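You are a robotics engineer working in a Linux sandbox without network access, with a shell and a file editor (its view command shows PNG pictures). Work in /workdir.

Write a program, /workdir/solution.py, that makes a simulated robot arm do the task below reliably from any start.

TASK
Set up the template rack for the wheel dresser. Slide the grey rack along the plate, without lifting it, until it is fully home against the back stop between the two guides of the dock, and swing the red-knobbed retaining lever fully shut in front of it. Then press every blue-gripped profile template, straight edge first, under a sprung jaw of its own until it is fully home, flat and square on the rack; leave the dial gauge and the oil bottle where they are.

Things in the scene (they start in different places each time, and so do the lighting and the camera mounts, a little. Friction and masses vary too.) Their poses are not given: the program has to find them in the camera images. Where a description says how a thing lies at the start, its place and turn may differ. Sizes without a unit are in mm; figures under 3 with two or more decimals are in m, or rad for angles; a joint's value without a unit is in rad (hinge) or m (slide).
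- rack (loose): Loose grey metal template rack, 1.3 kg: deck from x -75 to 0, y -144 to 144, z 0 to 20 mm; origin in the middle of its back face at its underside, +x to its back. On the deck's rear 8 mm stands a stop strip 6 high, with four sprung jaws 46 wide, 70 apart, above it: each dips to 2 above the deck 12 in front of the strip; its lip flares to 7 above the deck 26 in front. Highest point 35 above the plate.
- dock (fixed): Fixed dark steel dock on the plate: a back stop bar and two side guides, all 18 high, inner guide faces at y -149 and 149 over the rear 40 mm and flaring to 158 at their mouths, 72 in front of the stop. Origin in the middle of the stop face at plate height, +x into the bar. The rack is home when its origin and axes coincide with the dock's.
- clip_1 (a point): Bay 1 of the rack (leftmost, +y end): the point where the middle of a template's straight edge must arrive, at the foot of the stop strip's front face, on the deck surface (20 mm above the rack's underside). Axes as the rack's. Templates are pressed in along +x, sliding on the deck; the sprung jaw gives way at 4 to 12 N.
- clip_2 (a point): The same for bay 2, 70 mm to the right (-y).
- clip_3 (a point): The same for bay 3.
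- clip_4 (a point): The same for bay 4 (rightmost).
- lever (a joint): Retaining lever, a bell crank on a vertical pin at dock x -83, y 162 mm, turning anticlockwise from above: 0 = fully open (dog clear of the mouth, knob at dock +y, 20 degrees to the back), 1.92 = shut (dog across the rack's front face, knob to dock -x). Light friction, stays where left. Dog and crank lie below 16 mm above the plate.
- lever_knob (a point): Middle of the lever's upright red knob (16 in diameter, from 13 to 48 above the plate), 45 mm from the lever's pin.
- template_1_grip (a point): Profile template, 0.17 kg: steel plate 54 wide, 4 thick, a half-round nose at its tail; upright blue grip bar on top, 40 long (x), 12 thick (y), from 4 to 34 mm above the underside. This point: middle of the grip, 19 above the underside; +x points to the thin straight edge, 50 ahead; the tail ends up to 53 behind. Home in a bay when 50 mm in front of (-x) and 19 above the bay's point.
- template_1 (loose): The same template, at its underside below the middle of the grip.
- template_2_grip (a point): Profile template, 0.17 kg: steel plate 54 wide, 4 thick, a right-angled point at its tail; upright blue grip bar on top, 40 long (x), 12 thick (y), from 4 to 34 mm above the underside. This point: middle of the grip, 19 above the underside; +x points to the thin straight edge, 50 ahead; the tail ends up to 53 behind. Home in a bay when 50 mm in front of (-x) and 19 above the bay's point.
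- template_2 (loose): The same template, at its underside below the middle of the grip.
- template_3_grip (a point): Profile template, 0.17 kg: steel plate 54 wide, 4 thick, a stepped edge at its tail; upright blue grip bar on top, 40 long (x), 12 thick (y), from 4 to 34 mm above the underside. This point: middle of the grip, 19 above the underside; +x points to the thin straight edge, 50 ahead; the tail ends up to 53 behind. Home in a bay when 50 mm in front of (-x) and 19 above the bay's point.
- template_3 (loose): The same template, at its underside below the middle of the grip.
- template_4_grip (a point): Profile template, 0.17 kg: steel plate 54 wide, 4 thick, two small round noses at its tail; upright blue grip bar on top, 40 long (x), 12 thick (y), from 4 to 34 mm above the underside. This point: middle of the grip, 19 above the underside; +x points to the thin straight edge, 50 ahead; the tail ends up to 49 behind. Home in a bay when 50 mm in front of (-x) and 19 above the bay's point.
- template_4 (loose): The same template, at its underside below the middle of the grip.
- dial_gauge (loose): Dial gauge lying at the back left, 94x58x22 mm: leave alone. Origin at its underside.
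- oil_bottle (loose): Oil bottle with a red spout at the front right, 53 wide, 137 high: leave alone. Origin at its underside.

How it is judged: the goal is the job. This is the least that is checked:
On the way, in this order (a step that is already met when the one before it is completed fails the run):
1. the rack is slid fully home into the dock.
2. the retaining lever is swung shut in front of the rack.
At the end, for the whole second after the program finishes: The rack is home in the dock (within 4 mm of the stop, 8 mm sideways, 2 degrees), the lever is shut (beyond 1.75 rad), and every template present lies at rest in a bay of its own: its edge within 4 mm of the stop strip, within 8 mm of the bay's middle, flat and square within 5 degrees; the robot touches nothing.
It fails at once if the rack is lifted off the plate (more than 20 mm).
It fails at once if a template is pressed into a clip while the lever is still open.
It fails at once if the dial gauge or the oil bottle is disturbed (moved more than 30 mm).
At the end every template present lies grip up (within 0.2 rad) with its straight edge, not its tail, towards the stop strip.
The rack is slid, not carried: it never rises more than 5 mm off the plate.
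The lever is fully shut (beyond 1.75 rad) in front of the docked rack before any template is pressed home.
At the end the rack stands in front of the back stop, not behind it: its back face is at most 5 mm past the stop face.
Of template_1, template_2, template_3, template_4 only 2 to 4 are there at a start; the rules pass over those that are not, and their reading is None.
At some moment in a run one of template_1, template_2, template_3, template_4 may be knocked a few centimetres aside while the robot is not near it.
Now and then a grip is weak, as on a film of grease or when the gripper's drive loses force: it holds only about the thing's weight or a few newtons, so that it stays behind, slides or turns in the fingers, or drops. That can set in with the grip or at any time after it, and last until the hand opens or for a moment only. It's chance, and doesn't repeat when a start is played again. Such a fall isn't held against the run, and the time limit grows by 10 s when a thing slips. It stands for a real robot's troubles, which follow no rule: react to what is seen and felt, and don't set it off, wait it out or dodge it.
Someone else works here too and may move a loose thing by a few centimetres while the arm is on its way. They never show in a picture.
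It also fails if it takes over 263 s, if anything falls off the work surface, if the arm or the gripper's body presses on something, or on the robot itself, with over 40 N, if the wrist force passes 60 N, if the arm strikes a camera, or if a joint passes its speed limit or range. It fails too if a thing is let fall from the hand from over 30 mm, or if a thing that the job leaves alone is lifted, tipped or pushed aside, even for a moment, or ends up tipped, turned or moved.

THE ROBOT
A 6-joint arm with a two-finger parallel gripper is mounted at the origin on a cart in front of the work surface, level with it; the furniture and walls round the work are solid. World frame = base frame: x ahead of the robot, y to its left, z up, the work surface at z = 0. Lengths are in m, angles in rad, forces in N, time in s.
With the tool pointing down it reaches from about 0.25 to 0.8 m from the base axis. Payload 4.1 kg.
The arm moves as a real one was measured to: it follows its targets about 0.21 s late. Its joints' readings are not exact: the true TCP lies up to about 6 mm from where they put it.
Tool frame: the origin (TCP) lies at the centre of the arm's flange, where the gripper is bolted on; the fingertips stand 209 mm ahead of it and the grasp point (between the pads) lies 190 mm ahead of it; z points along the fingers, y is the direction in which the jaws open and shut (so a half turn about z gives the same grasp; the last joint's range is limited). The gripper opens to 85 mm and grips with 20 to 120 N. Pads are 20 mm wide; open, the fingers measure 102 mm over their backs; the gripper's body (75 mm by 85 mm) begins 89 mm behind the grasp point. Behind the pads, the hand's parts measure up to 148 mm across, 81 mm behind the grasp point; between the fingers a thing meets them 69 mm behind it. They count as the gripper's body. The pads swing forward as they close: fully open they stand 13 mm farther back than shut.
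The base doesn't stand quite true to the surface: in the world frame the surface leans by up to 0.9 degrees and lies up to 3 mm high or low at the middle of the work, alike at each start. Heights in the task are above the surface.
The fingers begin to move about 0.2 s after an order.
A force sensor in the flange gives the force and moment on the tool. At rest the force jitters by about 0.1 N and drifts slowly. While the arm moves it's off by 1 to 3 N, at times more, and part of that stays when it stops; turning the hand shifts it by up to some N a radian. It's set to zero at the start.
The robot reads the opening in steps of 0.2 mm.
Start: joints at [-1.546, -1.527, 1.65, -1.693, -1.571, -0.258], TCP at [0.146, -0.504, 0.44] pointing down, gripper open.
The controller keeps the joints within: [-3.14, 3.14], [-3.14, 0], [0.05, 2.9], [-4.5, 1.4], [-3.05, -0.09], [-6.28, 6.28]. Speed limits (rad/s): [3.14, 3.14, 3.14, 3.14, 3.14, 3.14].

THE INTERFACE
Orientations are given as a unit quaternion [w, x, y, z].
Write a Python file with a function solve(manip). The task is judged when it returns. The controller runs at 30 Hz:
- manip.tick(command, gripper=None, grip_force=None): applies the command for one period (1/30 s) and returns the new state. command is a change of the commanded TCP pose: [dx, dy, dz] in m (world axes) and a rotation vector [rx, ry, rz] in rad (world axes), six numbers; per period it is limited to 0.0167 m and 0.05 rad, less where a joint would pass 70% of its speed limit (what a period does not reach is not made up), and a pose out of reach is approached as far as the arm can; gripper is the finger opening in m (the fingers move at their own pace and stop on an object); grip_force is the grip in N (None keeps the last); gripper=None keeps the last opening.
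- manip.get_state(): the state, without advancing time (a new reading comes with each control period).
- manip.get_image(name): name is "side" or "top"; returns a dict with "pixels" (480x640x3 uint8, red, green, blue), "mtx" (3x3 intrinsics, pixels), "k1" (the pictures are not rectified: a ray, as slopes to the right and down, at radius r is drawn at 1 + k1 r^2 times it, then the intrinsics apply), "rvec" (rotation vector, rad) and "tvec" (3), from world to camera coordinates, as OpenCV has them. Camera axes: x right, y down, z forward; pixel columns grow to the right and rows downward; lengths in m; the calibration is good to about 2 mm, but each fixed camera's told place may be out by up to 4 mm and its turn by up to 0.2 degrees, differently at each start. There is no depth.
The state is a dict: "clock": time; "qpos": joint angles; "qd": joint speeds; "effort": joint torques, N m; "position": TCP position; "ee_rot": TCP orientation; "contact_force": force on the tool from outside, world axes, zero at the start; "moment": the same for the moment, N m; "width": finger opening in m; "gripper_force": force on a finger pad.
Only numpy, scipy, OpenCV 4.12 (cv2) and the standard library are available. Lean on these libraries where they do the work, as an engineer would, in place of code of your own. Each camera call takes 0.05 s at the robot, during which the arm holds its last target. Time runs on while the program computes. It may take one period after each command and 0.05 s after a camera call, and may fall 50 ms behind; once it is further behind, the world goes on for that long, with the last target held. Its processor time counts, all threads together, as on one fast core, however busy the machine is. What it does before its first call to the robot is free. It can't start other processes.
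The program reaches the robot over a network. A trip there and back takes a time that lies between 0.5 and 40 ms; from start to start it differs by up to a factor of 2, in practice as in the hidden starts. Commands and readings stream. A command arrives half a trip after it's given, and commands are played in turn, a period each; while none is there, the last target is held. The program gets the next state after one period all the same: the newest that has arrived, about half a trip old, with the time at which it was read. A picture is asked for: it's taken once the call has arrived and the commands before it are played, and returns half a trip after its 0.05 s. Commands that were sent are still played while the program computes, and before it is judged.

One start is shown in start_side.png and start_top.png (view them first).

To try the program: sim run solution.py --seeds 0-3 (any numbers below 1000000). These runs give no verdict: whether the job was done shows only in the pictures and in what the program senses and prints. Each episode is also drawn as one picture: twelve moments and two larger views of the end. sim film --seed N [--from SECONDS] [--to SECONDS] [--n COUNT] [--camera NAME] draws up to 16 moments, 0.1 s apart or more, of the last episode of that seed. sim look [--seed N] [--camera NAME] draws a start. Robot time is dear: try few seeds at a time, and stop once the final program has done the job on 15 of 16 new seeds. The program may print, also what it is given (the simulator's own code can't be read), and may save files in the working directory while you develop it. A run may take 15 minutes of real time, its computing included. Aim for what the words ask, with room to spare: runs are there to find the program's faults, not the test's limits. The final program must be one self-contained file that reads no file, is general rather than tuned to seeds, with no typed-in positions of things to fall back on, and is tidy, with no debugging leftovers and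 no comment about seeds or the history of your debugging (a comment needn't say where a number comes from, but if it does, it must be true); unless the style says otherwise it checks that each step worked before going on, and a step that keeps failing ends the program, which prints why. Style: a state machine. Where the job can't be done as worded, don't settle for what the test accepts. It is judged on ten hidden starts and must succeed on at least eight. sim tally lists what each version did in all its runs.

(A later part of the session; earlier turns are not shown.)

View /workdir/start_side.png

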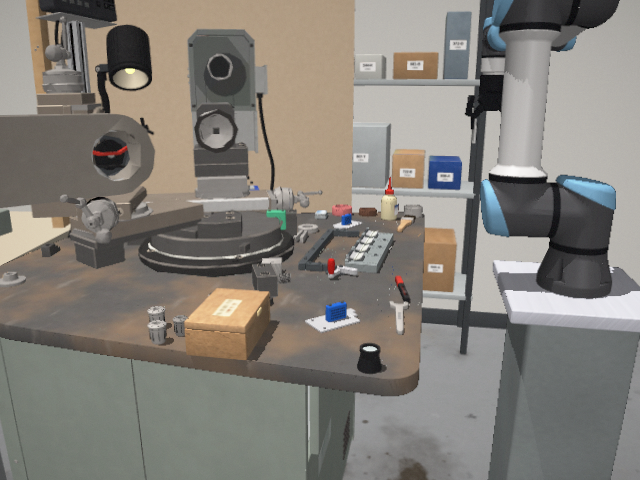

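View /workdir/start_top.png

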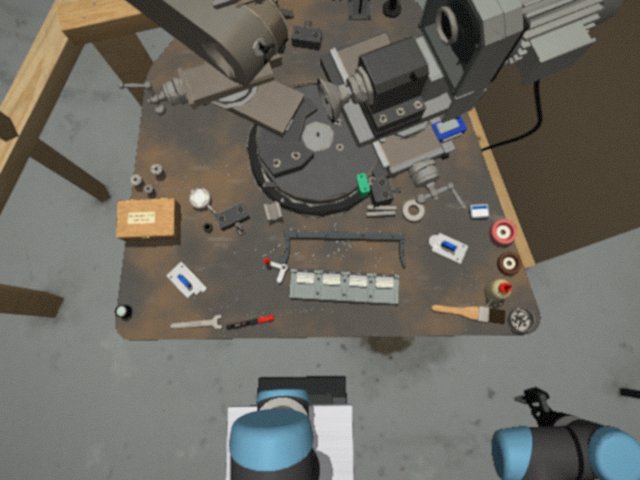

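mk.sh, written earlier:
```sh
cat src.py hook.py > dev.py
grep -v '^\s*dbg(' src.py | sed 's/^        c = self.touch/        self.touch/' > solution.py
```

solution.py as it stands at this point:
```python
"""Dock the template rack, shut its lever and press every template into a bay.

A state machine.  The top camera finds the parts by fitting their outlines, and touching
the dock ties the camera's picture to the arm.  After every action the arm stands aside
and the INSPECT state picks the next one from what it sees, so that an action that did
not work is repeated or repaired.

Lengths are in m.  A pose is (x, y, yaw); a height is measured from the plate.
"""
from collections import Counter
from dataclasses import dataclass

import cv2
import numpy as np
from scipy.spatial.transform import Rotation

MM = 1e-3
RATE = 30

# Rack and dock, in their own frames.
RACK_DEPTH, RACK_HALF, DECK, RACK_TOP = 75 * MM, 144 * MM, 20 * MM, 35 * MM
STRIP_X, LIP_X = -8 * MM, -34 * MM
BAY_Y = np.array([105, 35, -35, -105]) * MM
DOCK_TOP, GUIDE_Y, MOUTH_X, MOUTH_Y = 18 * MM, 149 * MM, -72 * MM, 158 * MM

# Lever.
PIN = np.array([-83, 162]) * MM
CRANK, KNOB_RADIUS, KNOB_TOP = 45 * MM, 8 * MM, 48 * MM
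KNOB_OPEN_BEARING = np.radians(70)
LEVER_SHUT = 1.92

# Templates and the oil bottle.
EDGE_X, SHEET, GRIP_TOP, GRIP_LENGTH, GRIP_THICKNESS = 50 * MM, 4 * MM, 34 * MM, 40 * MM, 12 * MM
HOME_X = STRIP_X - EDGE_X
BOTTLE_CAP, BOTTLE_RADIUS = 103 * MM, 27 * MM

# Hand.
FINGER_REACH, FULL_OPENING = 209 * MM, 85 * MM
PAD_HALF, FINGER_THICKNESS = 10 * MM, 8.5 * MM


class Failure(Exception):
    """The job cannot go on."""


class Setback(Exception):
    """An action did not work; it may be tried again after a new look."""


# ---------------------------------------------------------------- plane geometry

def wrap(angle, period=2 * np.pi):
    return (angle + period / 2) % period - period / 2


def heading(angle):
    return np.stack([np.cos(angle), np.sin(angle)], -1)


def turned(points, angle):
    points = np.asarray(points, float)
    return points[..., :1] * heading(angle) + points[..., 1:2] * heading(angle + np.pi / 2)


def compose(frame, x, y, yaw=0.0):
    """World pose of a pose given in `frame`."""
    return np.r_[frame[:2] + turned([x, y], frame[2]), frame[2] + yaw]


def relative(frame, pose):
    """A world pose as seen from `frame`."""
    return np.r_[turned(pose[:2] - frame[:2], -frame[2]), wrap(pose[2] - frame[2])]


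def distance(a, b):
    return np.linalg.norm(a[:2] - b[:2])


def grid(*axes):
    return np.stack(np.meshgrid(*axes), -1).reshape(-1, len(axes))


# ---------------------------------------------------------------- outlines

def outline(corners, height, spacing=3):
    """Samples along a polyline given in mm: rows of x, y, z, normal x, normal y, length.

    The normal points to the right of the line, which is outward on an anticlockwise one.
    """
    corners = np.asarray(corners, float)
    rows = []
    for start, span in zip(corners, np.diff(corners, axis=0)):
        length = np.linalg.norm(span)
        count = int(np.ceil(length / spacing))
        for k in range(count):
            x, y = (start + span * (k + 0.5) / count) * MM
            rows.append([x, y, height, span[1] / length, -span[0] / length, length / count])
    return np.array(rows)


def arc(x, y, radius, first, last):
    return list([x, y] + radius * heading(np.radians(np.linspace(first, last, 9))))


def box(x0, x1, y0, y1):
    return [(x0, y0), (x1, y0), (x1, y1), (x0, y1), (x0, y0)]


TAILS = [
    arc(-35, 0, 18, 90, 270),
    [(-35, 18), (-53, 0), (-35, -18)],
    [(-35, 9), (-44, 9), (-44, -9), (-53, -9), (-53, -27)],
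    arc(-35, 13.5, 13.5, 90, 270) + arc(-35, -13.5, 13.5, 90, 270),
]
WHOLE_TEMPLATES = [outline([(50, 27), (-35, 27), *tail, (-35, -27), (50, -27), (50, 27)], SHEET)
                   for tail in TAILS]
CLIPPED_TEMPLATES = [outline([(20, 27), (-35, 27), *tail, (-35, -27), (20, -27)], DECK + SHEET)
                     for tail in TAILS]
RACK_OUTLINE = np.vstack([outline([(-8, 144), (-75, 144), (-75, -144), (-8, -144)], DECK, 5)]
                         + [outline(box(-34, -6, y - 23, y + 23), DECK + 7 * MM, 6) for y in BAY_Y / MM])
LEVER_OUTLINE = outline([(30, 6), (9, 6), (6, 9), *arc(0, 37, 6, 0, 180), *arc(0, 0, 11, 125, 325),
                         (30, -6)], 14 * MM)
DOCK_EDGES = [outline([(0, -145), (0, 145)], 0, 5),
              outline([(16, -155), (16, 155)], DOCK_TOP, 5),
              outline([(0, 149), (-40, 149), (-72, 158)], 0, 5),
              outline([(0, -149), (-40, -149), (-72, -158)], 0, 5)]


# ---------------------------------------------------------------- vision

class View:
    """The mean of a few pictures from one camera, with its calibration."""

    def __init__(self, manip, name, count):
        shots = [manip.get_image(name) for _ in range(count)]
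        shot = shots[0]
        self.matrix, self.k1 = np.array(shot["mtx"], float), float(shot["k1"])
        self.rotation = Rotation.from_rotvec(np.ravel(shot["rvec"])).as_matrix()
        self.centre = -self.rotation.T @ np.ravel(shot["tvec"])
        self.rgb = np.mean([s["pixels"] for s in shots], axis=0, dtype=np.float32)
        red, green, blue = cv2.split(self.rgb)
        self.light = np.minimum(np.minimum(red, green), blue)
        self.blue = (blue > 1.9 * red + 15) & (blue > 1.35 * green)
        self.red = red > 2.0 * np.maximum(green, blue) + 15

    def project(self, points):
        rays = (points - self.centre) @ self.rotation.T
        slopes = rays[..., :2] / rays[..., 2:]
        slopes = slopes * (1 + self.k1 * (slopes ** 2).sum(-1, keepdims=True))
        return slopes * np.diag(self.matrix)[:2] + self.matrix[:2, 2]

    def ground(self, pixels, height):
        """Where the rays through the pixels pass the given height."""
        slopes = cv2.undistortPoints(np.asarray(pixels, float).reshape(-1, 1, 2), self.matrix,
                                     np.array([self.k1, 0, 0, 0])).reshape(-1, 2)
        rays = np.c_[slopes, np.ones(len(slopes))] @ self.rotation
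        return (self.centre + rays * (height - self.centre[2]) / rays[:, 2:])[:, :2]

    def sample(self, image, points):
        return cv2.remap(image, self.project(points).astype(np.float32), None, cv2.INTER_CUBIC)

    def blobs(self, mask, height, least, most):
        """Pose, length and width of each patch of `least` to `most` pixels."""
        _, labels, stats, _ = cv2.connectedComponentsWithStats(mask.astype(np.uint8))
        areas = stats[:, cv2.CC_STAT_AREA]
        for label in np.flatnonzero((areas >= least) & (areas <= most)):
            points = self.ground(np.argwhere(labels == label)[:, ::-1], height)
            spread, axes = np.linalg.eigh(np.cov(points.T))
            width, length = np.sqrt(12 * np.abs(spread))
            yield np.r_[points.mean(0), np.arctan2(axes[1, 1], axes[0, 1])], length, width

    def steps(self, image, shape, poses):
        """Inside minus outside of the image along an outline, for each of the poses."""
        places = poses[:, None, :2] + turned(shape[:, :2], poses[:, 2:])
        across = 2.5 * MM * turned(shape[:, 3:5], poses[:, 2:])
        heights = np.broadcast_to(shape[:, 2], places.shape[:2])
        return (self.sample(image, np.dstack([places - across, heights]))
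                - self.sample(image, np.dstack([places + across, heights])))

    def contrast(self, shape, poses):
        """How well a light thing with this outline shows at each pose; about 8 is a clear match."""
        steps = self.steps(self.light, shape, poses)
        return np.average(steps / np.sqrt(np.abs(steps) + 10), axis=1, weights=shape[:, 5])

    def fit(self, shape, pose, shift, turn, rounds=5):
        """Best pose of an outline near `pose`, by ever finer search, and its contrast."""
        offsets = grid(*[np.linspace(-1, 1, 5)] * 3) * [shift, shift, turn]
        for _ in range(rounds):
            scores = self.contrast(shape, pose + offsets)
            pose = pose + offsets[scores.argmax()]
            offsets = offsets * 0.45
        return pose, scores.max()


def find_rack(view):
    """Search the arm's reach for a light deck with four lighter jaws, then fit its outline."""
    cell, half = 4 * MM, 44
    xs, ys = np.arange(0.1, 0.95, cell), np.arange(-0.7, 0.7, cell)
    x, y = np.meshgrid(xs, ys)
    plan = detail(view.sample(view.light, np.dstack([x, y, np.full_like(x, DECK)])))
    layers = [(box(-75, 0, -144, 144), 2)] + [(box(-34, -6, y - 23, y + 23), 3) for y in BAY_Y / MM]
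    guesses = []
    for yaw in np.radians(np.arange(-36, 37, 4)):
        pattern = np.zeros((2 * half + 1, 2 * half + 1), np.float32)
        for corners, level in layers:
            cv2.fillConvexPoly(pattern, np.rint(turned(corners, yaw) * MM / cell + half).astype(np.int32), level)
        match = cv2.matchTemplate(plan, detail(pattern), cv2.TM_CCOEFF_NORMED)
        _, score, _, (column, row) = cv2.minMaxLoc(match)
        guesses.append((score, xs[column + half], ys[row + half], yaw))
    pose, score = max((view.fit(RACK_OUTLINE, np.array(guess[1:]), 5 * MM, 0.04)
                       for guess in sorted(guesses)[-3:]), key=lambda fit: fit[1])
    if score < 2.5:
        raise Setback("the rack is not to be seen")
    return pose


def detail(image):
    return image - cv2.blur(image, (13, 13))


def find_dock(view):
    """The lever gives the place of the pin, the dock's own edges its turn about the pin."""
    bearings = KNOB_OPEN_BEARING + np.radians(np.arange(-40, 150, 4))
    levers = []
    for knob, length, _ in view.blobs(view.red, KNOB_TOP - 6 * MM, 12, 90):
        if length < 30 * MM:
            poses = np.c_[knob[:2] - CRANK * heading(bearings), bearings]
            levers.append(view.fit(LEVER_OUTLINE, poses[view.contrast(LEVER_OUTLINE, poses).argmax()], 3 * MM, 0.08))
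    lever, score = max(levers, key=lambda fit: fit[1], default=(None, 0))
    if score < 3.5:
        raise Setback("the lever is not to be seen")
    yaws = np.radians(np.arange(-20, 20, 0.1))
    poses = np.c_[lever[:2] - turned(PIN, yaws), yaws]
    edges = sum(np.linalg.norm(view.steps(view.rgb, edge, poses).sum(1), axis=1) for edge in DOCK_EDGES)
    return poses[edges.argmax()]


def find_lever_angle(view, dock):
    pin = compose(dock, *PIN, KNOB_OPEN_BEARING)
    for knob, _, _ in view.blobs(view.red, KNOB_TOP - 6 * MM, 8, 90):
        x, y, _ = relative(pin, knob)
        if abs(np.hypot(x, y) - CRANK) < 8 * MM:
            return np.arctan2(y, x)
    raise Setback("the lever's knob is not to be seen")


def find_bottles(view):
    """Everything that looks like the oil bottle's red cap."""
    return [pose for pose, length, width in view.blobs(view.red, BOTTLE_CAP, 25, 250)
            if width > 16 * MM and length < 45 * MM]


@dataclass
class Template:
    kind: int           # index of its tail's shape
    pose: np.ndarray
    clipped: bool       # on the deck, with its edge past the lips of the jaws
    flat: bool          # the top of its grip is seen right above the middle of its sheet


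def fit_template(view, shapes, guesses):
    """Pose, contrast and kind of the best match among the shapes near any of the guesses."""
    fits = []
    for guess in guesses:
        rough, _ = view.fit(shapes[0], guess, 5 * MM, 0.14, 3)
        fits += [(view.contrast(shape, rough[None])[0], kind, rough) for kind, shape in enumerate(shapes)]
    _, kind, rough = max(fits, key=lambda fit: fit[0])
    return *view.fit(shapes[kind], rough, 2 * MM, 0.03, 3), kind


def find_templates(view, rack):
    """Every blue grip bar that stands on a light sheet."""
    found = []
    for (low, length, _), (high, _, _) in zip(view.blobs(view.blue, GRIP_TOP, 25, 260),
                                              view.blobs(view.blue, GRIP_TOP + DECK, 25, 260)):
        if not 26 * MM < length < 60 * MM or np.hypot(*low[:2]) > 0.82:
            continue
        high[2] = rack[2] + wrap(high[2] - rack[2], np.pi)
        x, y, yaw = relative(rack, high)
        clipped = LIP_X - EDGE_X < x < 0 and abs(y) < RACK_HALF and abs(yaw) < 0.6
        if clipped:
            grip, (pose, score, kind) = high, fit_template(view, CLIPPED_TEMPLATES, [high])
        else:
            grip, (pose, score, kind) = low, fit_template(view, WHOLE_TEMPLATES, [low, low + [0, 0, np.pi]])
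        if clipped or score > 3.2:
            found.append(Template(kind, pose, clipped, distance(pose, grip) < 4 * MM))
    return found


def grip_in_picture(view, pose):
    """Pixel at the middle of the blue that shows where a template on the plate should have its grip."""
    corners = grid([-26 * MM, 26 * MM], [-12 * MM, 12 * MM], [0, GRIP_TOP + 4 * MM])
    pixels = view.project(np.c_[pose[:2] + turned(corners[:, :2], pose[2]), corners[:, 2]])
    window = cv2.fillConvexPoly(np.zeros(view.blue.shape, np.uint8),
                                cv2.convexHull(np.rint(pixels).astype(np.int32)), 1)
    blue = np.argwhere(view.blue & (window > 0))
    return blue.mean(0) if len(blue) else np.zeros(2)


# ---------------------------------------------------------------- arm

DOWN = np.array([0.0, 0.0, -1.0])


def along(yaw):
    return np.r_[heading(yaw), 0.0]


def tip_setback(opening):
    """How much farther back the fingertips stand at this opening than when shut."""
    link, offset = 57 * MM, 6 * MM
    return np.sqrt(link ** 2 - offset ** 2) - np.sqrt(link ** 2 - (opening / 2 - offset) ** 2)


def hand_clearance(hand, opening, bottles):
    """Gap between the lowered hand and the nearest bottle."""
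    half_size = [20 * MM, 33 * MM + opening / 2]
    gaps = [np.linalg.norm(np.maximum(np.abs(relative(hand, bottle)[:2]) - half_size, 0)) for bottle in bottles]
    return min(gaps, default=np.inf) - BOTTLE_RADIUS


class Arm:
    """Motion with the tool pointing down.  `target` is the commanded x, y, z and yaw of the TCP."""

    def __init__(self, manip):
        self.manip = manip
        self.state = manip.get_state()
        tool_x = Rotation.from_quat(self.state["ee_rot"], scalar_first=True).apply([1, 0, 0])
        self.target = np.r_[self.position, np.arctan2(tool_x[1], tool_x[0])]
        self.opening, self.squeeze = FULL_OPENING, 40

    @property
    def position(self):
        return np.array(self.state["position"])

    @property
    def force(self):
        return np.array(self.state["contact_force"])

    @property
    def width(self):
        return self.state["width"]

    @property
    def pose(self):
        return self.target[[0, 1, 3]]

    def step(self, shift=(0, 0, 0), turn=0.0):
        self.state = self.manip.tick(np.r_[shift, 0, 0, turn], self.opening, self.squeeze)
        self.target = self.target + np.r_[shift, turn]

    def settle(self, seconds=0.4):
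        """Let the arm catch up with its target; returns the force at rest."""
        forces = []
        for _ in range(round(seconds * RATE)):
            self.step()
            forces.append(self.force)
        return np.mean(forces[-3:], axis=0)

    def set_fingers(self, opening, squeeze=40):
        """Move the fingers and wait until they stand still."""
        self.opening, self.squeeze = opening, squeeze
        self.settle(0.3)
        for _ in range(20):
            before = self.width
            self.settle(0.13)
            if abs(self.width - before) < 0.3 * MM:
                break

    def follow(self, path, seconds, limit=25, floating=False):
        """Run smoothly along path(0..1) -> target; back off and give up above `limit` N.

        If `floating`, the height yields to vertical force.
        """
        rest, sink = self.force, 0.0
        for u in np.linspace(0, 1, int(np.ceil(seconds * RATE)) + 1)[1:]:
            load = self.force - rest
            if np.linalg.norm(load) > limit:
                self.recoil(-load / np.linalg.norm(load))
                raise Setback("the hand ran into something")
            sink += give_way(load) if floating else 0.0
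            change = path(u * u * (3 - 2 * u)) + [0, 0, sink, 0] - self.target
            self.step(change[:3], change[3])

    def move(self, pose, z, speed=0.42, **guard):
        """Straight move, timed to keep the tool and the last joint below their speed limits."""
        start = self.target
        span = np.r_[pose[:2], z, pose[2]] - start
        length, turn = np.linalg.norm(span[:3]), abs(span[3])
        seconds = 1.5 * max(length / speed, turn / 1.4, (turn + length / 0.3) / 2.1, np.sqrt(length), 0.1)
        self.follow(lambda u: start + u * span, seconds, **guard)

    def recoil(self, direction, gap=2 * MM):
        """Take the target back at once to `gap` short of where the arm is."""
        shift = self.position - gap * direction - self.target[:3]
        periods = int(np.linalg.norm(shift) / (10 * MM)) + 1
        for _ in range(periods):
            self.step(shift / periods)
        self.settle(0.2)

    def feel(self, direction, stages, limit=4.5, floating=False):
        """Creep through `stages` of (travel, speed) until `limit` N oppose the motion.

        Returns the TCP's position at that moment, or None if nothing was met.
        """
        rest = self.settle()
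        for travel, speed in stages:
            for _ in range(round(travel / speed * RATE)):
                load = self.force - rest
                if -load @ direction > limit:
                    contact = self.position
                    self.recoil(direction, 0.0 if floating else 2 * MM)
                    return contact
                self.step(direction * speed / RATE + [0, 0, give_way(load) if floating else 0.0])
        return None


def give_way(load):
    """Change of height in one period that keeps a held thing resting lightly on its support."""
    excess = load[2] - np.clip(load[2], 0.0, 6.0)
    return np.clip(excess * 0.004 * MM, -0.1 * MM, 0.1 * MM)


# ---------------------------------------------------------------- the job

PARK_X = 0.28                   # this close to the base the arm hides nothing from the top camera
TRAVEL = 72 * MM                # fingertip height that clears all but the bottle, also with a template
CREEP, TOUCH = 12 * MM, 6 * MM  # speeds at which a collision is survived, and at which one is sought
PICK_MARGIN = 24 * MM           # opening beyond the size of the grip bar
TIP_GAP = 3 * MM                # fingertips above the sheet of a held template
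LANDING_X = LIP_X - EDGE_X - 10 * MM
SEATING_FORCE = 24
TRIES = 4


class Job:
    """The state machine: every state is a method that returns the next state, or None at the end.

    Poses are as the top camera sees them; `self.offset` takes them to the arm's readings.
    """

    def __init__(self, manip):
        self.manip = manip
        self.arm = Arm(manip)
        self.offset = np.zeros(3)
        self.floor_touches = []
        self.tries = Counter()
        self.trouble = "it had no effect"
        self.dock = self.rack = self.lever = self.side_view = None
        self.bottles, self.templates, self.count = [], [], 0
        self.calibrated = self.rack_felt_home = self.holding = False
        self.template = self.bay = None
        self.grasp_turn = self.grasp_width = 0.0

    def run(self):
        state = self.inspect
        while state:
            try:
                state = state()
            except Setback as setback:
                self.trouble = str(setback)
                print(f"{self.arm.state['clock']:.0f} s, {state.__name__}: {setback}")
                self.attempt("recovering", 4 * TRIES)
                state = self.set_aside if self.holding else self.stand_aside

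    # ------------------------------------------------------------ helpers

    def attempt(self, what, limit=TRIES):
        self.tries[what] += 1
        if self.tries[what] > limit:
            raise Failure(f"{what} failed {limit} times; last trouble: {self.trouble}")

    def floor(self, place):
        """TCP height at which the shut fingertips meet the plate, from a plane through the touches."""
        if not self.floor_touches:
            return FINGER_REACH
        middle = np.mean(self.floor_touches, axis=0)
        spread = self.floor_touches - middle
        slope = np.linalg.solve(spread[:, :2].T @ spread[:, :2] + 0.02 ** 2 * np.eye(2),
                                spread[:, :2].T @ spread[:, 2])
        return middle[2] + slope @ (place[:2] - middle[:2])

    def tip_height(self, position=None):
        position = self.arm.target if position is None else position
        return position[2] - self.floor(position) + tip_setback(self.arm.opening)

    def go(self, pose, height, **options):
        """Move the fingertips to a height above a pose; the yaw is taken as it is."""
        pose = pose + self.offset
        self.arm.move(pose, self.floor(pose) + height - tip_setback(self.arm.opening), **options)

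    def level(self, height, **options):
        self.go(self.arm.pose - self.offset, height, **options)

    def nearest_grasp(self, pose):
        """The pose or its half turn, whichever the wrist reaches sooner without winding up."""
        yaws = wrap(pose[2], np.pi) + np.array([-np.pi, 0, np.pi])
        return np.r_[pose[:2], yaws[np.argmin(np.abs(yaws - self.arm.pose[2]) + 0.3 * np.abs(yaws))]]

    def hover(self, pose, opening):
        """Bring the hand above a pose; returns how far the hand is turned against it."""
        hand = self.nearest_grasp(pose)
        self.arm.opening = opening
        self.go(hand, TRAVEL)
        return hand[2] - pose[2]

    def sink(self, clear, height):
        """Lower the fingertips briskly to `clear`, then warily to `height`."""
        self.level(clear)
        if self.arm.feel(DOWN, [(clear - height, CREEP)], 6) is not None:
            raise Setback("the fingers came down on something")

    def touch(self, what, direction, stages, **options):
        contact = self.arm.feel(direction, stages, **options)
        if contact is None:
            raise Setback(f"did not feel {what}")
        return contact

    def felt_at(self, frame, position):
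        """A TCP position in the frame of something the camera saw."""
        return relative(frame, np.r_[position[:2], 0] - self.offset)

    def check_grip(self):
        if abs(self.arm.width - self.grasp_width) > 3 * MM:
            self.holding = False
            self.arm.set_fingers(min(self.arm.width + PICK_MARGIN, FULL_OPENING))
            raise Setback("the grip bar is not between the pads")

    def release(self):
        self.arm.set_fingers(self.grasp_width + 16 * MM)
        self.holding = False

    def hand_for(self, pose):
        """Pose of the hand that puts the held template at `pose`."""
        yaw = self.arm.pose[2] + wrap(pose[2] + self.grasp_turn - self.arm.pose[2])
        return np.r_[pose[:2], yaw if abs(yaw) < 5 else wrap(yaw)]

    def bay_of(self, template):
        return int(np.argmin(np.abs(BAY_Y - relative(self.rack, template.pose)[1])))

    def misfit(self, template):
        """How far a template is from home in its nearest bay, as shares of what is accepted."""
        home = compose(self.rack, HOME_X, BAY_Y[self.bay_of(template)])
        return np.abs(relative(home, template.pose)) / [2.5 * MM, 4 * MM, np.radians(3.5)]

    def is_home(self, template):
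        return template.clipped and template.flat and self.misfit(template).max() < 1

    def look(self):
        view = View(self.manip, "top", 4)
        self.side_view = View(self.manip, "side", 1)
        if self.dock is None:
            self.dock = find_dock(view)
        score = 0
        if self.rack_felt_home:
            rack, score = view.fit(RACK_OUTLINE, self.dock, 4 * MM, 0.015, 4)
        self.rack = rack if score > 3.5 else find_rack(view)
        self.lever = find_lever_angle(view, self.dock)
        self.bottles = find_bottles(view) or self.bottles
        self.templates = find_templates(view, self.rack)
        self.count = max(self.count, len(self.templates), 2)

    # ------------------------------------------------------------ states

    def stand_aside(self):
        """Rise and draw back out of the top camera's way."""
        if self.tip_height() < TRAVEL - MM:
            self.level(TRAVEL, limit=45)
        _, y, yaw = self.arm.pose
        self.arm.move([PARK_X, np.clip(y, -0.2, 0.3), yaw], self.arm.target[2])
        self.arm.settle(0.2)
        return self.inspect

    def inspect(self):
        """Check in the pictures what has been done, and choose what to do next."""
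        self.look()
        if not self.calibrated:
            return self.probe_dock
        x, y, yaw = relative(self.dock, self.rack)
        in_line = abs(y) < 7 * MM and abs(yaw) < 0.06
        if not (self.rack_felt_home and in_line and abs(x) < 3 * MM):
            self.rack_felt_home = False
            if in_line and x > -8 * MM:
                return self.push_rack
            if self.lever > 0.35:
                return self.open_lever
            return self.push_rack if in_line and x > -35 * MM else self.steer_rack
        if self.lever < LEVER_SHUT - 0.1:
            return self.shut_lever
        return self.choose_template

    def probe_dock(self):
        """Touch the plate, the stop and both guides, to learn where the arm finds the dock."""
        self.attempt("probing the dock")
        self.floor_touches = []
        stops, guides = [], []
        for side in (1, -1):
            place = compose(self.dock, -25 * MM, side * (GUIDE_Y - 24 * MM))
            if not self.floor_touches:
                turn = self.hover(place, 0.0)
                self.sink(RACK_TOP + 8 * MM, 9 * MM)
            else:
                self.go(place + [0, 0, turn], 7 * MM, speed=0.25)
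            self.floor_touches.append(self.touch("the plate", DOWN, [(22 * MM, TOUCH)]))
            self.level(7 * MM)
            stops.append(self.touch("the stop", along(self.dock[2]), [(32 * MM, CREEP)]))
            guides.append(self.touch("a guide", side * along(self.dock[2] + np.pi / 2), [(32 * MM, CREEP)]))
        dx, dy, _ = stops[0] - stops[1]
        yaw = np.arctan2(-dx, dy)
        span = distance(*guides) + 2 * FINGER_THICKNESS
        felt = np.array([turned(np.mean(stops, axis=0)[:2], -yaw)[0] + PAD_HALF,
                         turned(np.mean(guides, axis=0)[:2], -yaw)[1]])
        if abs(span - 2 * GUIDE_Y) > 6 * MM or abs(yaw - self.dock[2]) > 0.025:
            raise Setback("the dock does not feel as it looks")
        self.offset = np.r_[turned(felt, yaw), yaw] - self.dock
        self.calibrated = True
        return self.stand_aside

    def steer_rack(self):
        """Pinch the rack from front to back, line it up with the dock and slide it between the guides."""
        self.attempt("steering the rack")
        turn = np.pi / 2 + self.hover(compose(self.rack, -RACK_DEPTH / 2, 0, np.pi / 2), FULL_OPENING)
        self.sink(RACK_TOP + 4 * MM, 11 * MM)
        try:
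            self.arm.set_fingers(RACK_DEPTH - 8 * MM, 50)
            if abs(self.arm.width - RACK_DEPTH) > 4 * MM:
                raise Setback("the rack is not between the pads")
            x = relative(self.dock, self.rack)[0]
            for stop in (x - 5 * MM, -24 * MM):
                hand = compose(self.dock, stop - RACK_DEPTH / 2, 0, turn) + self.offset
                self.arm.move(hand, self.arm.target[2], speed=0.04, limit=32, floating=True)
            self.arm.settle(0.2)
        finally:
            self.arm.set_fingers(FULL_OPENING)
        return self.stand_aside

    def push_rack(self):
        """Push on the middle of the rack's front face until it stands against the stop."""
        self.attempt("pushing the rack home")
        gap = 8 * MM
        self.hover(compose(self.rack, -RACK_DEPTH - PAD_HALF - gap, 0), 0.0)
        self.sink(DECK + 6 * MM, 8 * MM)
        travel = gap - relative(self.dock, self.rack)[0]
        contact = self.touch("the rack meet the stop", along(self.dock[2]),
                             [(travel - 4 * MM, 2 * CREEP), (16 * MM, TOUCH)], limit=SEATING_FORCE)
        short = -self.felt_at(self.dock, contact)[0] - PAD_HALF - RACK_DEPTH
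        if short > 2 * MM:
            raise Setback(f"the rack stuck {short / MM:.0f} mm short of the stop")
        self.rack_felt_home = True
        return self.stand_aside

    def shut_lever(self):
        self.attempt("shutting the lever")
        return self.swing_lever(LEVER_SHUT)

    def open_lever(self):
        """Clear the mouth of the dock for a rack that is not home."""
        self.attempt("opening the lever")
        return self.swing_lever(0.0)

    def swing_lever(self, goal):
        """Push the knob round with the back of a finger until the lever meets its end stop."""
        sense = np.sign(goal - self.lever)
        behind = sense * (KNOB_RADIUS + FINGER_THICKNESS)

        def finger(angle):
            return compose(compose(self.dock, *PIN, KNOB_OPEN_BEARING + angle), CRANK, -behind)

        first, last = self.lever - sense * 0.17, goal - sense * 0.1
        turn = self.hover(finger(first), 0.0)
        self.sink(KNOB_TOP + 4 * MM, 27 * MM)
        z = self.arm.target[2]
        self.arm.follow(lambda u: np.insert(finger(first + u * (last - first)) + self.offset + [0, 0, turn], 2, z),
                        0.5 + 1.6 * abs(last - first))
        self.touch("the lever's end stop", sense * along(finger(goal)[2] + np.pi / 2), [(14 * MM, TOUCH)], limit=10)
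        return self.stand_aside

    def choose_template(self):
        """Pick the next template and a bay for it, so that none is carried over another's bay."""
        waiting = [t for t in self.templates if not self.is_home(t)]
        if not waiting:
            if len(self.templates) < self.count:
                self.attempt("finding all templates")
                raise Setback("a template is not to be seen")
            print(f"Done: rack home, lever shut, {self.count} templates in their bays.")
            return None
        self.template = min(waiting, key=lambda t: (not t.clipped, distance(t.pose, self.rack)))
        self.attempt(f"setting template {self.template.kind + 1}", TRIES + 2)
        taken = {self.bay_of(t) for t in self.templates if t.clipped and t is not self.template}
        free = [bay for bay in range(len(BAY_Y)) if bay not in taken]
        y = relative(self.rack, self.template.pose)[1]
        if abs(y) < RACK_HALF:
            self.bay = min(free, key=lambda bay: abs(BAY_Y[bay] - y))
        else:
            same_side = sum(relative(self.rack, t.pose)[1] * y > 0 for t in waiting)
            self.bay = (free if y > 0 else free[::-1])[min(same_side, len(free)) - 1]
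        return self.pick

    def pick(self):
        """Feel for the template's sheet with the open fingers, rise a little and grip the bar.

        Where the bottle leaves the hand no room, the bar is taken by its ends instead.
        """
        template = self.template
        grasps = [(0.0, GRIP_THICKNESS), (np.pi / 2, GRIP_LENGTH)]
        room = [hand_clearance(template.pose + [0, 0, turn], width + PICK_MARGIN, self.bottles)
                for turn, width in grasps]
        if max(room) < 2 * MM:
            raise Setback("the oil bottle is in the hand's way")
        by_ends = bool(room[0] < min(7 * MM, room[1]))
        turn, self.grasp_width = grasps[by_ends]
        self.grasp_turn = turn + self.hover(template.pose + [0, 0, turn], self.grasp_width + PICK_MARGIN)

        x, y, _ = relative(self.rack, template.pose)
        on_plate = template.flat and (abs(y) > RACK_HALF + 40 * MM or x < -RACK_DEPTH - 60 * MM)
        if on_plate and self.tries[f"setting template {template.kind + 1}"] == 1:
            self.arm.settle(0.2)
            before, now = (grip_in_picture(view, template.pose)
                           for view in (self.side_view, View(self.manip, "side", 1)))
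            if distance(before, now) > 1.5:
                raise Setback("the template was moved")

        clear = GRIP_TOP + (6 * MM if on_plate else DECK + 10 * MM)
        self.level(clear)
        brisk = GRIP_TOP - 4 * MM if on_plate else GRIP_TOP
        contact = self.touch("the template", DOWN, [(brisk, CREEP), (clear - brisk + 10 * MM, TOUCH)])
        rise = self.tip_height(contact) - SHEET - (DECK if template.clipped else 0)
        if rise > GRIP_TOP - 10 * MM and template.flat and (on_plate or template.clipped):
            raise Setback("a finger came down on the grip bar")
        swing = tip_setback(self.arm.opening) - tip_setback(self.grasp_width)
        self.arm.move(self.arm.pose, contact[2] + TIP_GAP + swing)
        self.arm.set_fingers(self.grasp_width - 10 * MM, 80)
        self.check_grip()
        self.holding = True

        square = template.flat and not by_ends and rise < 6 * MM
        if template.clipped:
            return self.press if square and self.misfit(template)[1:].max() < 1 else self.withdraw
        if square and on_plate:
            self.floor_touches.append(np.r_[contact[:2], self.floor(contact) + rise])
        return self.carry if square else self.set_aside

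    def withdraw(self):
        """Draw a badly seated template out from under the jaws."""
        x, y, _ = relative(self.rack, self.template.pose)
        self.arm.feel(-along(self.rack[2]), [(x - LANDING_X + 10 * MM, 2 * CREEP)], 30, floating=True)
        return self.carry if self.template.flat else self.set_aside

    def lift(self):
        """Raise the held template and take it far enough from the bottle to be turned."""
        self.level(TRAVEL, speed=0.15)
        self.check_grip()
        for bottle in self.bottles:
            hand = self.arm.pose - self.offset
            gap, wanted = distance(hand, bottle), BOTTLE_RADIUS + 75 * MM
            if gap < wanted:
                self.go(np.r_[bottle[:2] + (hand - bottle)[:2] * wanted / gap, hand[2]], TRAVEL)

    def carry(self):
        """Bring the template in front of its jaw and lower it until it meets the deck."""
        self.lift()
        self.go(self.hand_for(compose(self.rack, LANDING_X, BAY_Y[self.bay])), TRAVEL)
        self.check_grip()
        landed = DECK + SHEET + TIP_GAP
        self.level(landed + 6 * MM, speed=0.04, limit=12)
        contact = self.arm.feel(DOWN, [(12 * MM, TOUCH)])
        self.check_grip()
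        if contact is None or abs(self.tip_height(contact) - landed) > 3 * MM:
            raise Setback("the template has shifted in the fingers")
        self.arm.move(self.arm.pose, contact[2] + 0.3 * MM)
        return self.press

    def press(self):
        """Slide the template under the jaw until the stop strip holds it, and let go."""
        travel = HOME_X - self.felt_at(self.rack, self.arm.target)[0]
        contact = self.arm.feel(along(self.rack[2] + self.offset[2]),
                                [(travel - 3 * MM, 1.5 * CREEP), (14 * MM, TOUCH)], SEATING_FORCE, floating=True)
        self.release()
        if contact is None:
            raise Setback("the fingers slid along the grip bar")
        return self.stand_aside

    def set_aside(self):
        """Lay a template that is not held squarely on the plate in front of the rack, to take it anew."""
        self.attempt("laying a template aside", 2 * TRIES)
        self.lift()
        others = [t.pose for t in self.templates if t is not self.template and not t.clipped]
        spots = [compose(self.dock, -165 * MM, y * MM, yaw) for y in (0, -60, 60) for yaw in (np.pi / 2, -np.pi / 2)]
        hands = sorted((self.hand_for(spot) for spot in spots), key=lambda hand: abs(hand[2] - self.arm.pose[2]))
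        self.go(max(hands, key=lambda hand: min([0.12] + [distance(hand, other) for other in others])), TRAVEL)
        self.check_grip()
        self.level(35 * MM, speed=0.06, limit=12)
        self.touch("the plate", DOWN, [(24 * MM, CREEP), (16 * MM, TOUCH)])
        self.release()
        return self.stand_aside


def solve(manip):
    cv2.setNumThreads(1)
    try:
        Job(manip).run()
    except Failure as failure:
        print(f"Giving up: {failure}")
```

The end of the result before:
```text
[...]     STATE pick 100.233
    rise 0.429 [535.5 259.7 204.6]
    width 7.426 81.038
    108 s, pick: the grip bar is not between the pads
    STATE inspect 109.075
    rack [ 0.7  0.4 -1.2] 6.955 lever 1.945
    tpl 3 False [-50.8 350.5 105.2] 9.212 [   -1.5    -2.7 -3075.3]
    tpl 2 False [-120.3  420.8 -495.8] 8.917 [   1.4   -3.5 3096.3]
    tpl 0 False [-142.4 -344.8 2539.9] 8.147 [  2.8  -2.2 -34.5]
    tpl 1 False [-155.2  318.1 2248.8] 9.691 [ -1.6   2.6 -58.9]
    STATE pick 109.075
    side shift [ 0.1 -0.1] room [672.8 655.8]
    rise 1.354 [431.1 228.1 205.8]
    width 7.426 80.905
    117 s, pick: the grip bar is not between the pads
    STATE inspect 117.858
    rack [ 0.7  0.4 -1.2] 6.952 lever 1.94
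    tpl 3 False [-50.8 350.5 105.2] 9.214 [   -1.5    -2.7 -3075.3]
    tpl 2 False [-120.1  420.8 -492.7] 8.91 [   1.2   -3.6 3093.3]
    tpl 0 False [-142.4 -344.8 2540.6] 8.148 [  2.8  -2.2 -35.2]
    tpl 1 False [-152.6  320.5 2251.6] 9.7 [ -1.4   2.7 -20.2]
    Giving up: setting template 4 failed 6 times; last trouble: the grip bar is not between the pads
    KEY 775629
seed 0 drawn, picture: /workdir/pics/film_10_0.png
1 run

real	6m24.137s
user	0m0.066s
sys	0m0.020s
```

```bash
cd /workdir; cat > pl.py <<'E'
import sys,pickle,numpy as np,cv2
L,I=pickle.load(open(f'data/r{sys.argv[1]}.pkl','rb'))
t=np.array([l[2]['clock'] for l in L]);F=np.array([l[2]['contact_force'] for l in L]);P=np.array([l[2]['position'] for l in L]);W=np.array([[l[2]['width'],l[2]['gripper_force']] for l in L])
o=[]
for r in sys.argv[2:]:
    a,b=map(float,r.split('-')); im=np.full((400,1600,3),255,'u1'); k=(t>=a)&(t<=b); x=(t[k]-a)/(b-a)*1600
    for f in range(-30,31,10): cv2.line(im,(0,200-f*6),(1600,200-f*6),(220,220,220)); cv2.putText(im,str(f),(0,200-f*6),0,.4,(0,0,0))
    for s in range(int(a)+1,int(b)+1): xx=int((s-a)/(b-a)*1600); cv2.line(im,(xx,0),(xx,400),(235,235,235)); cv2.putText(im,str(s),(xx,395),0,.4,(0,0,0))
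    def pl(y,c): cv2.polylines(im,[np.c_[x,y].astype('i4')],False,c,1,cv2.LINE_AA)
    for j,c in enumerate([(0,0,255),(0,160,0),(255,0,0)]): pl(200-6*(F[k,j]-F[k,j][0]),c)
    pl(380-(P[k,2]-.19)*3000,(0,0,0)); pl(380-W[k,0]*4000,(255,0,255)); pl(380-W[k,1]*2,(0,180,255))
    idx=np.flatnonzero(k)
    for i,xx in zip(idx,x):
        if L[i][0]!=L[i-1][0]: cv2.putText(im,L[i][0],(int(xx),12),0,.45,(0,0,0))
    o.append(im)
cv2.imwrite('a.png',np.vstack(o))
E
python3 pl.py 775629 0-23 23-44 44-66
```

View /workdir/a.png

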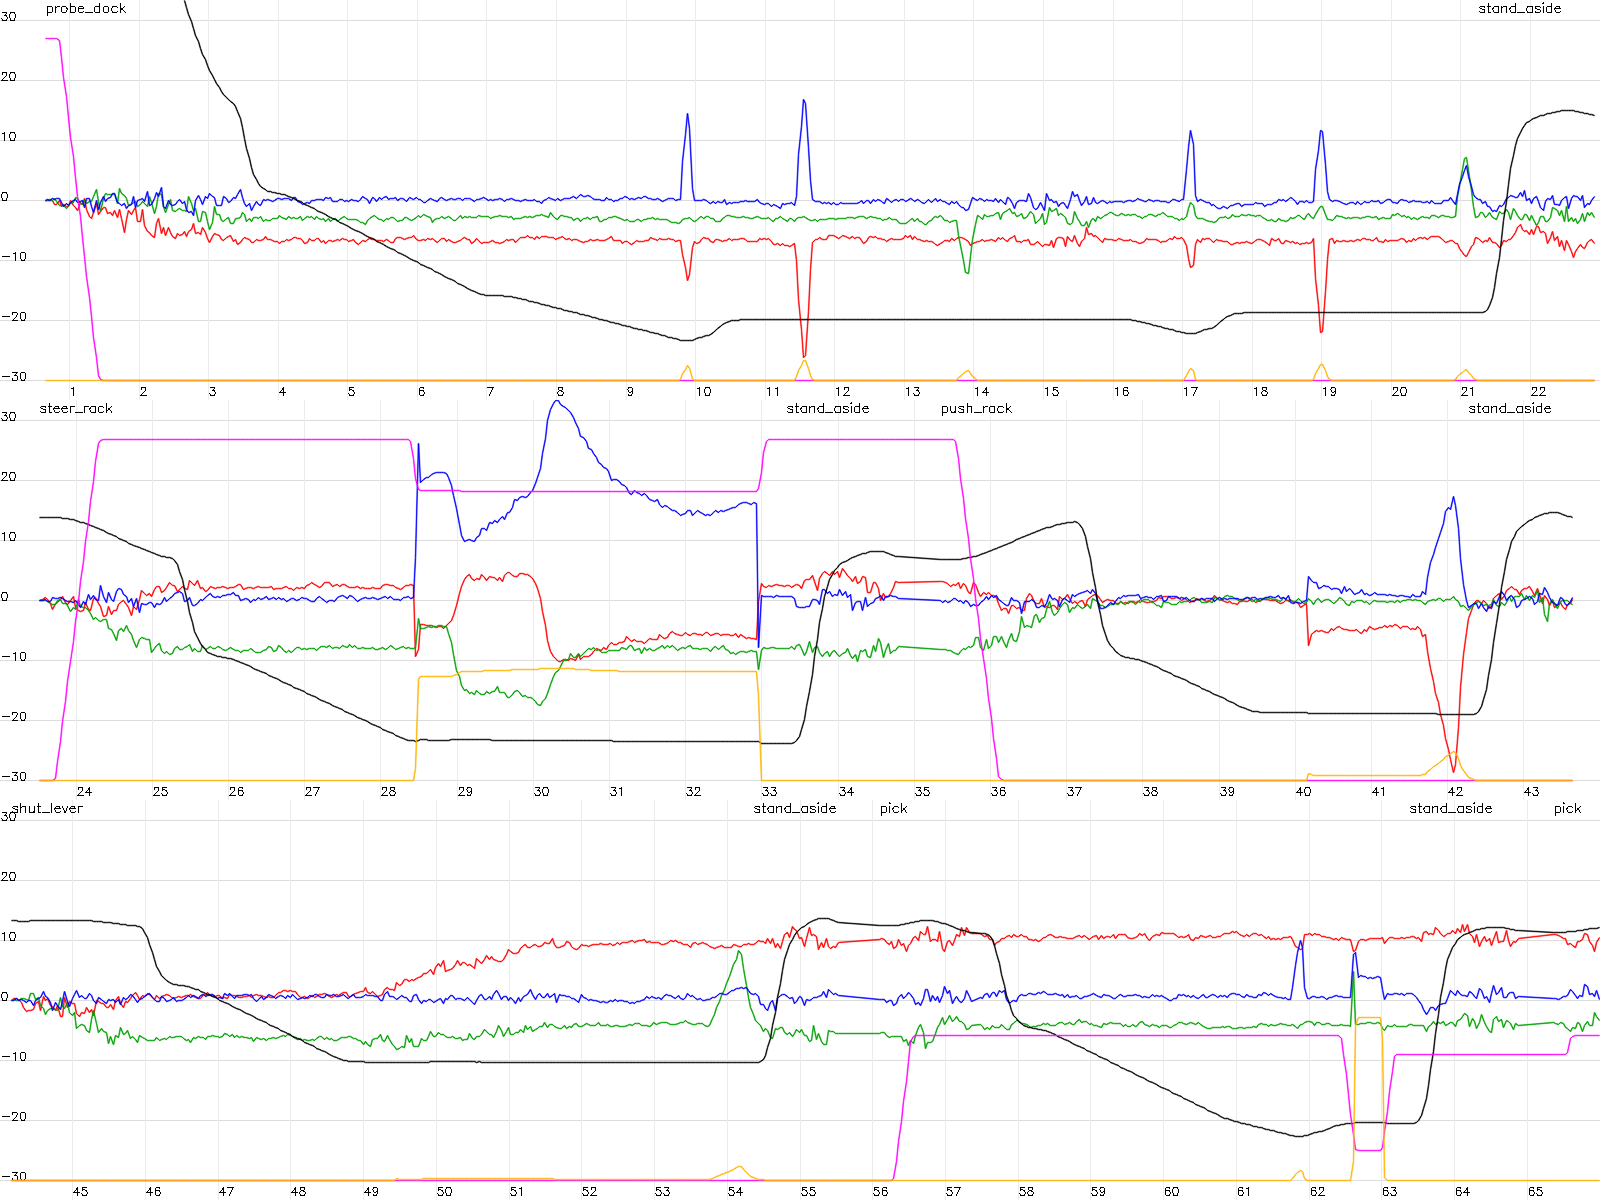

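```bash
cd /workdir; cat > ed.py <<'E'
def edit(*pairs):
    s=open('src.py').read()
    for a,b in pairs:
        assert s.count(a)==1,(s.count(a),a)
        s=s.replace(a,b)
    open('src.py','w').write(s)
E
python3 - <<'E'
from ed import edit
edit(('''limit=25, floating=False):
        """Run smoothly along path(0..1) -> target; back off and give up above `limit` N.

        If `floating`, the height yields to vertical force.
        """
        rest, sink = self.force, 0.0''','''limit=25, float_from=None):
        """Run smoothly along path(0..1) -> target; back off and give up above `limit` N.

        Given `float_from`, the force read with the hand free, the height yields to vertical load.
        """
        floating = float_from is not None
        rest, rise = float_from if floating else self.force, 0.0'''),
("sink += give_way","rise += give_way"),("[0, 0, sink, 0]","[0, 0, rise, 0]"),
('''        try:
            self.arm.set_fingers(RACK_DEPTH - 8 * MM, 50)''','''        free = self.arm.settle(0.2)
        try:
            self.arm.set_fingers(RACK_DEPTH - 8 * MM, 35)'''),
("limit=32, floating=True","limit=38, float_from=free"),
("if abs(self.arm.width - self.grasp_width) > 3 * MM:","if not -PAD_GIVE < self.arm.width - self.grasp_width < 2 * MM:"),
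("self.grasp_width - 10 * MM, 80","self.grasp_width - GRIP_THICKNESS, 80"),
("PAD_HALF, FINGER_THICKNESS = 10 * MM, 8.5 * MM\n","PAD_HALF, FINGER_THICKNESS = 10 * MM, 8.5 * MM\nPAD_GIVE = 8 * MM  # a squeezed thing reads thinner than it is, but by less than this\n"),
("view.blue, GRIP_TOP, 25","view.blue, GRIP_SEEN, 25"),("view.blue, GRIP_TOP + DECK, 25","view.blue, GRIP_SEEN + DECK, 25"),
("HOME_X = STRIP_X","GRIP_SEEN = 24 * MM  # mean height of the blue that the top camera sees\nHOME_X = STRIP_X"),
("the top of its grip is seen","its grip is seen"),
)
E
sh mk.sh; time sim run dev.py --seeds 0-1 | grep -v 'tpl . False'
```

```text
seed 0: stopped at 263.01 s: out of time (263.01 s, 1.84 s of it while the program computed)
  peaks (forces smoothed over 0.04 s; joint_speed as a share of its limit): {'wrist_N': 37.11, 'joint_speed': 0.51}; upsets: ['template_1 knocked at 46.3 s']
  printed:
    Traceback (most recent call last):
      File "/workdir/dev.py", line 838, in solve
        try: _solve(W())
             ~~~~~~^^^^^
      File "/workdir/dev.py", line 817, in solve
        Job(manip).run()
        ~~~~~~~~~~~~~~^^
      File "/workdir/dev.py", line 464, in run
        state = state()
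      File "/workdir/dev.py", line 809, in set_aside
        self.touch("the plate", DOWN, [(24 * MM, CREEP), (16 * MM, TOUCH)])
        ~~~~~~~~~~^^^^^^^^^^^^^^^^^^^^^^^^^^^^^^^^^^^^^^^^^^^^^^^^^^^^^^^^^
      File "/workdir/dev.py", line 519, in touch
        contact = self.arm.feel(direction, stages, **options)
      File "/workdir/dev.py", line 418, in feel
        self.step(direction * speed / RATE + [0, 0, give_way(load) if floating else 0.0])
        ~~~~~~~~~^^^^^^^^^^^^^^^^^^^^^^^^^^^^^^^^^^^^^^^^^^^^^^^^^^^^^^^^^^^^^^^^^^^^^^^^
      File "/workdir/dev.py", line 352, in step
        self.state = self.manip.tick(np.r_[shift, 0, 0, turn], self.opening, self.squeeze)
                     ~~~~~~~~~~~~~~~^^^^^^^^^^^^^^^^^^^^^^^^^^^^^^^^^^^^^^^^^^^^^^^^^^^^^^
      File "/workdir/dev.py", line 837, in tick
        st=m.tick(c,g,f); L.append((_cur[0],c,st)); return st
    Over: ended
    
    During handling of the above exception, another exception occurred:
    
    Traceback (most recent call last):
      File "/workdir/dev.py", line 841, in solve
        _pk.dump((L,I),open(f'data/r{key}.pkl','wb'))
        ~~~~~~~~^^^^^^^^^^^^^^^^^^^^^^^^^^^^^^^^^^^^^
    OSError: [Errno 27] File too large
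    STATE inspect 0.0
    rack [-91.8 -30.5 -71.3] 0 lever 0.191
    STATE probe_dock 0.0
    probe 0.299 0.01 [-6.2  1.7] [[ 567.9   33.6  203.2] [ 569.6 -216.4  205.5]]
    STATE inspect 22.808
    rack [-91.8 -30.4 -70.4] 0 lever 0.191
    STATE steer_rack 22.808
    rack width 0.073 [-8.6 -9.2 11.2]
    STATE inspect 34.792
    rack [-23.7   0.5   0.2] 0 lever 0.185
    STATE push_rack 34.792
    rack short -1.142
    STATE inspect 43.658
    rack [0.5 0.7 1.7] 7.08 lever 0.191
    STATE shut_lever 43.658
    lever end [  -1.7    4.3 3124.7]
    STATE inspect 55.542
    rack [ 0.7  0.7 -1.2] 6.932 lever 1.945
    STATE pick 55.542
    side shift [ 0. -0.] room [693.6 717.8]
    rise 0.43 [534.7 252.6 204.6]
    width 7.426 81.046
    STATE carry 62.758
    landed 0.632
    STATE press 68.158
    pressed 2.265
    STATE inspect 73.892
    rack [ 0.7  0.2 -2.5] 6.069 lever 1.945
    tpl 1 True [-67.8 -34.7  22.6] 6.063 [  9.   -0.5 -26.8]
    STATE pick 73.892
    rise -0.15 [ 520.6 -124.2  227.8]
    width 7.426 80.768
    STATE withdraw 80.858
    STATE set_aside 82.758
    STATE inspect 90.858
    rack [ 0.7  0.7 -1.2] 6.892 lever 1.945
    STATE pick 90.858
    rise 0.385 [423.5 -81.3 208.3]
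    width 7.426 80.878
    STATE carry 97.275
    landed 0.346
    STATE press 103.075
    pressed 0.476
    STATE inspect 108.475
    rack [ 0.7  0.7 -1.2] 6.239 lever 1.945
    tpl 1 True [-68.1  35.7  54.1] 6.3 [  8.9  -1.6 -38.2]
    STATE pick 108.475
    rise -0.337 [519.9 -53.6 227.1]
    width 7.584 80.018
    STATE withdraw 115.475
    STATE set_aside 117.375
    STATE inspect 125.542
    rack [ 0.7  0.7 -1.2] 6.895 lever 1.945
    STATE pick 125.542
    rise 0.011 [423.6 -82.  208.4]
    width 7.426 80.884
    STATE carry 134.8
    landed 0.343
    STATE press 140.6
    pressed 0.036
    STATE inspect 145.933
    rack [ 0.7  0.5 -1.2] 6.243 lever 1.95
    tpl 1 True [-67.7  35.5  30. ] 6.237 [  8.5  -1.  -14.1]
    STATE pick 145.933
    rise -0.33 [520.3 -53.9 227.1]
    width 7.426 80.574
    STATE withdraw 152.917
    STATE set_aside 154.817
    STATE inspect 162.983
    rack [ 0.7  0.7 -1.2] 6.879 lever 1.945
    STATE pick 162.983
    rise 0.006 [423.7 -82.9 208.4]
    width 7.426 80.894
    STATE carry 169.458
    landed 0.361
    STATE press 175.258
    pressed -0.217
    STATE inspect 180.558
    rack [ 0.7  0.5 -1.2] 6.244 lever 1.95
    tpl 1 True [-68.   35.9  46. ] 6.278 [  8.4  -1.6 -35.1]
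    STATE pick 180.558
    rise -0.332 [520.  -53.5 227.1]
    width 7.426 80.211
    STATE withdraw 187.558
    STATE set_aside 189.458
    STATE inspect 197.625
    rack [ 0.7  0.5 -1.2] 6.895 lever 1.945
    STATE pick 197.625
    rise -0.002 [423.5 -82.2 208.4]
    width 7.426 80.89
    STATE carry 204.1
    landed 0.349
    STATE press 209.9
    pressed 0.066
    STATE inspect 215.233
    rack [ 0.7  0.5 -1.2] 6.269 lever 1.945
    tpl 1 True [-66.9  34.3 -21.9] 6.433 [ 7.6  0.7 28.4]
    STATE pick 215.233
    rise -0.327 [521.1 -55.1 227.1]
    width 7.426 80.649
    STATE withdraw 222.233
    STATE set_aside 224.167
    STATE inspect 232.3
    rack [ 0.7  0.7 -1.2] 6.896 lever 1.945
    STATE pick 232.3
    rise 0.009 [423.8 -98.  208.5]
    width 7.426 80.905
    STATE carry 238.783
    landed 0.09
    STATE press 244.617
    pressed 1.139
    STATE inspect 250.15
    rack [ 0.7  0.2 -3.2] 6.054 lever 1.945
    tpl 1 True [-67.4 -35.   -6.5] 6.062 [8.7 0.  3. ]
    STATE pick 250.15
    rise -0.302 [ 520.9 -124.5  227.7]
    width 7.426 80.798
    STATE withdraw 257.175
    STATE set_aside 259.108
    KEY 775629
seed 1: ran (67.97 s, 1.21 s of it while the program computed)
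  peaks (forces smoothed over 0.04 s; joint_speed as a share of its limit): {'wrist_N': 31.41, 'joint_speed': 0.51}; upsets: ['template_3 knocked at 38.7 s']
  printed:
    STATE inspect 0.0
    rack [-96.2 -28.7 -40.8] 0 lever 0.152
    STATE probe_dock 0.0
    probe 0.299 -0.011 [-4.1 -4.1] [[ 551.7   59.6  203. ] [ 571.3 -189.6  205.2]]
    STATE inspect 23.3
    rack [-96.2 -28.7 -39.7] 0 lever 0.152
    STATE steer_rack 23.3
    rack width 0.073 [-3.8  8.9 10.9]
    STATE inspect 35.492
    rack [-27.3   0.9  -7.3] 0 lever 0.152
    STATE push_rack 35.492
    rack short -1.262
    STATE inspect 44.633
    rack [ -3.3   0.5 -16. ] 6.495 lever 0.152
    STATE push_rack 44.633
    rack short -1.296
    STATE inspect 51.742
    rack [ -3.3   0.4 -17.5] 6.502 lever 0.157
    STATE push_rack 51.742
    rack short -1.297
    STATE inspect 58.85
    rack [ -3.3   0.5 -16. ] 6.489 lever 0.152
    STATE push_rack 58.85
    rack short -1.294
    STATE inspect 65.975
    rack [ -3.3   0.5 -16. ] 6.487 lever 0.152
    STATE push_rack 65.975
    Giving up: pushing the rack home failed 4 times; last trouble: it had no effect
    KEY 842914
seed 0 drawn, picture: /workdir/pics/film_12_0.png
seed 1 drawn, picture: /workdir/pics/film_12_1.png
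2 run

real	7m51.815s
user	0m0.095s
sys	0m0.026s
```

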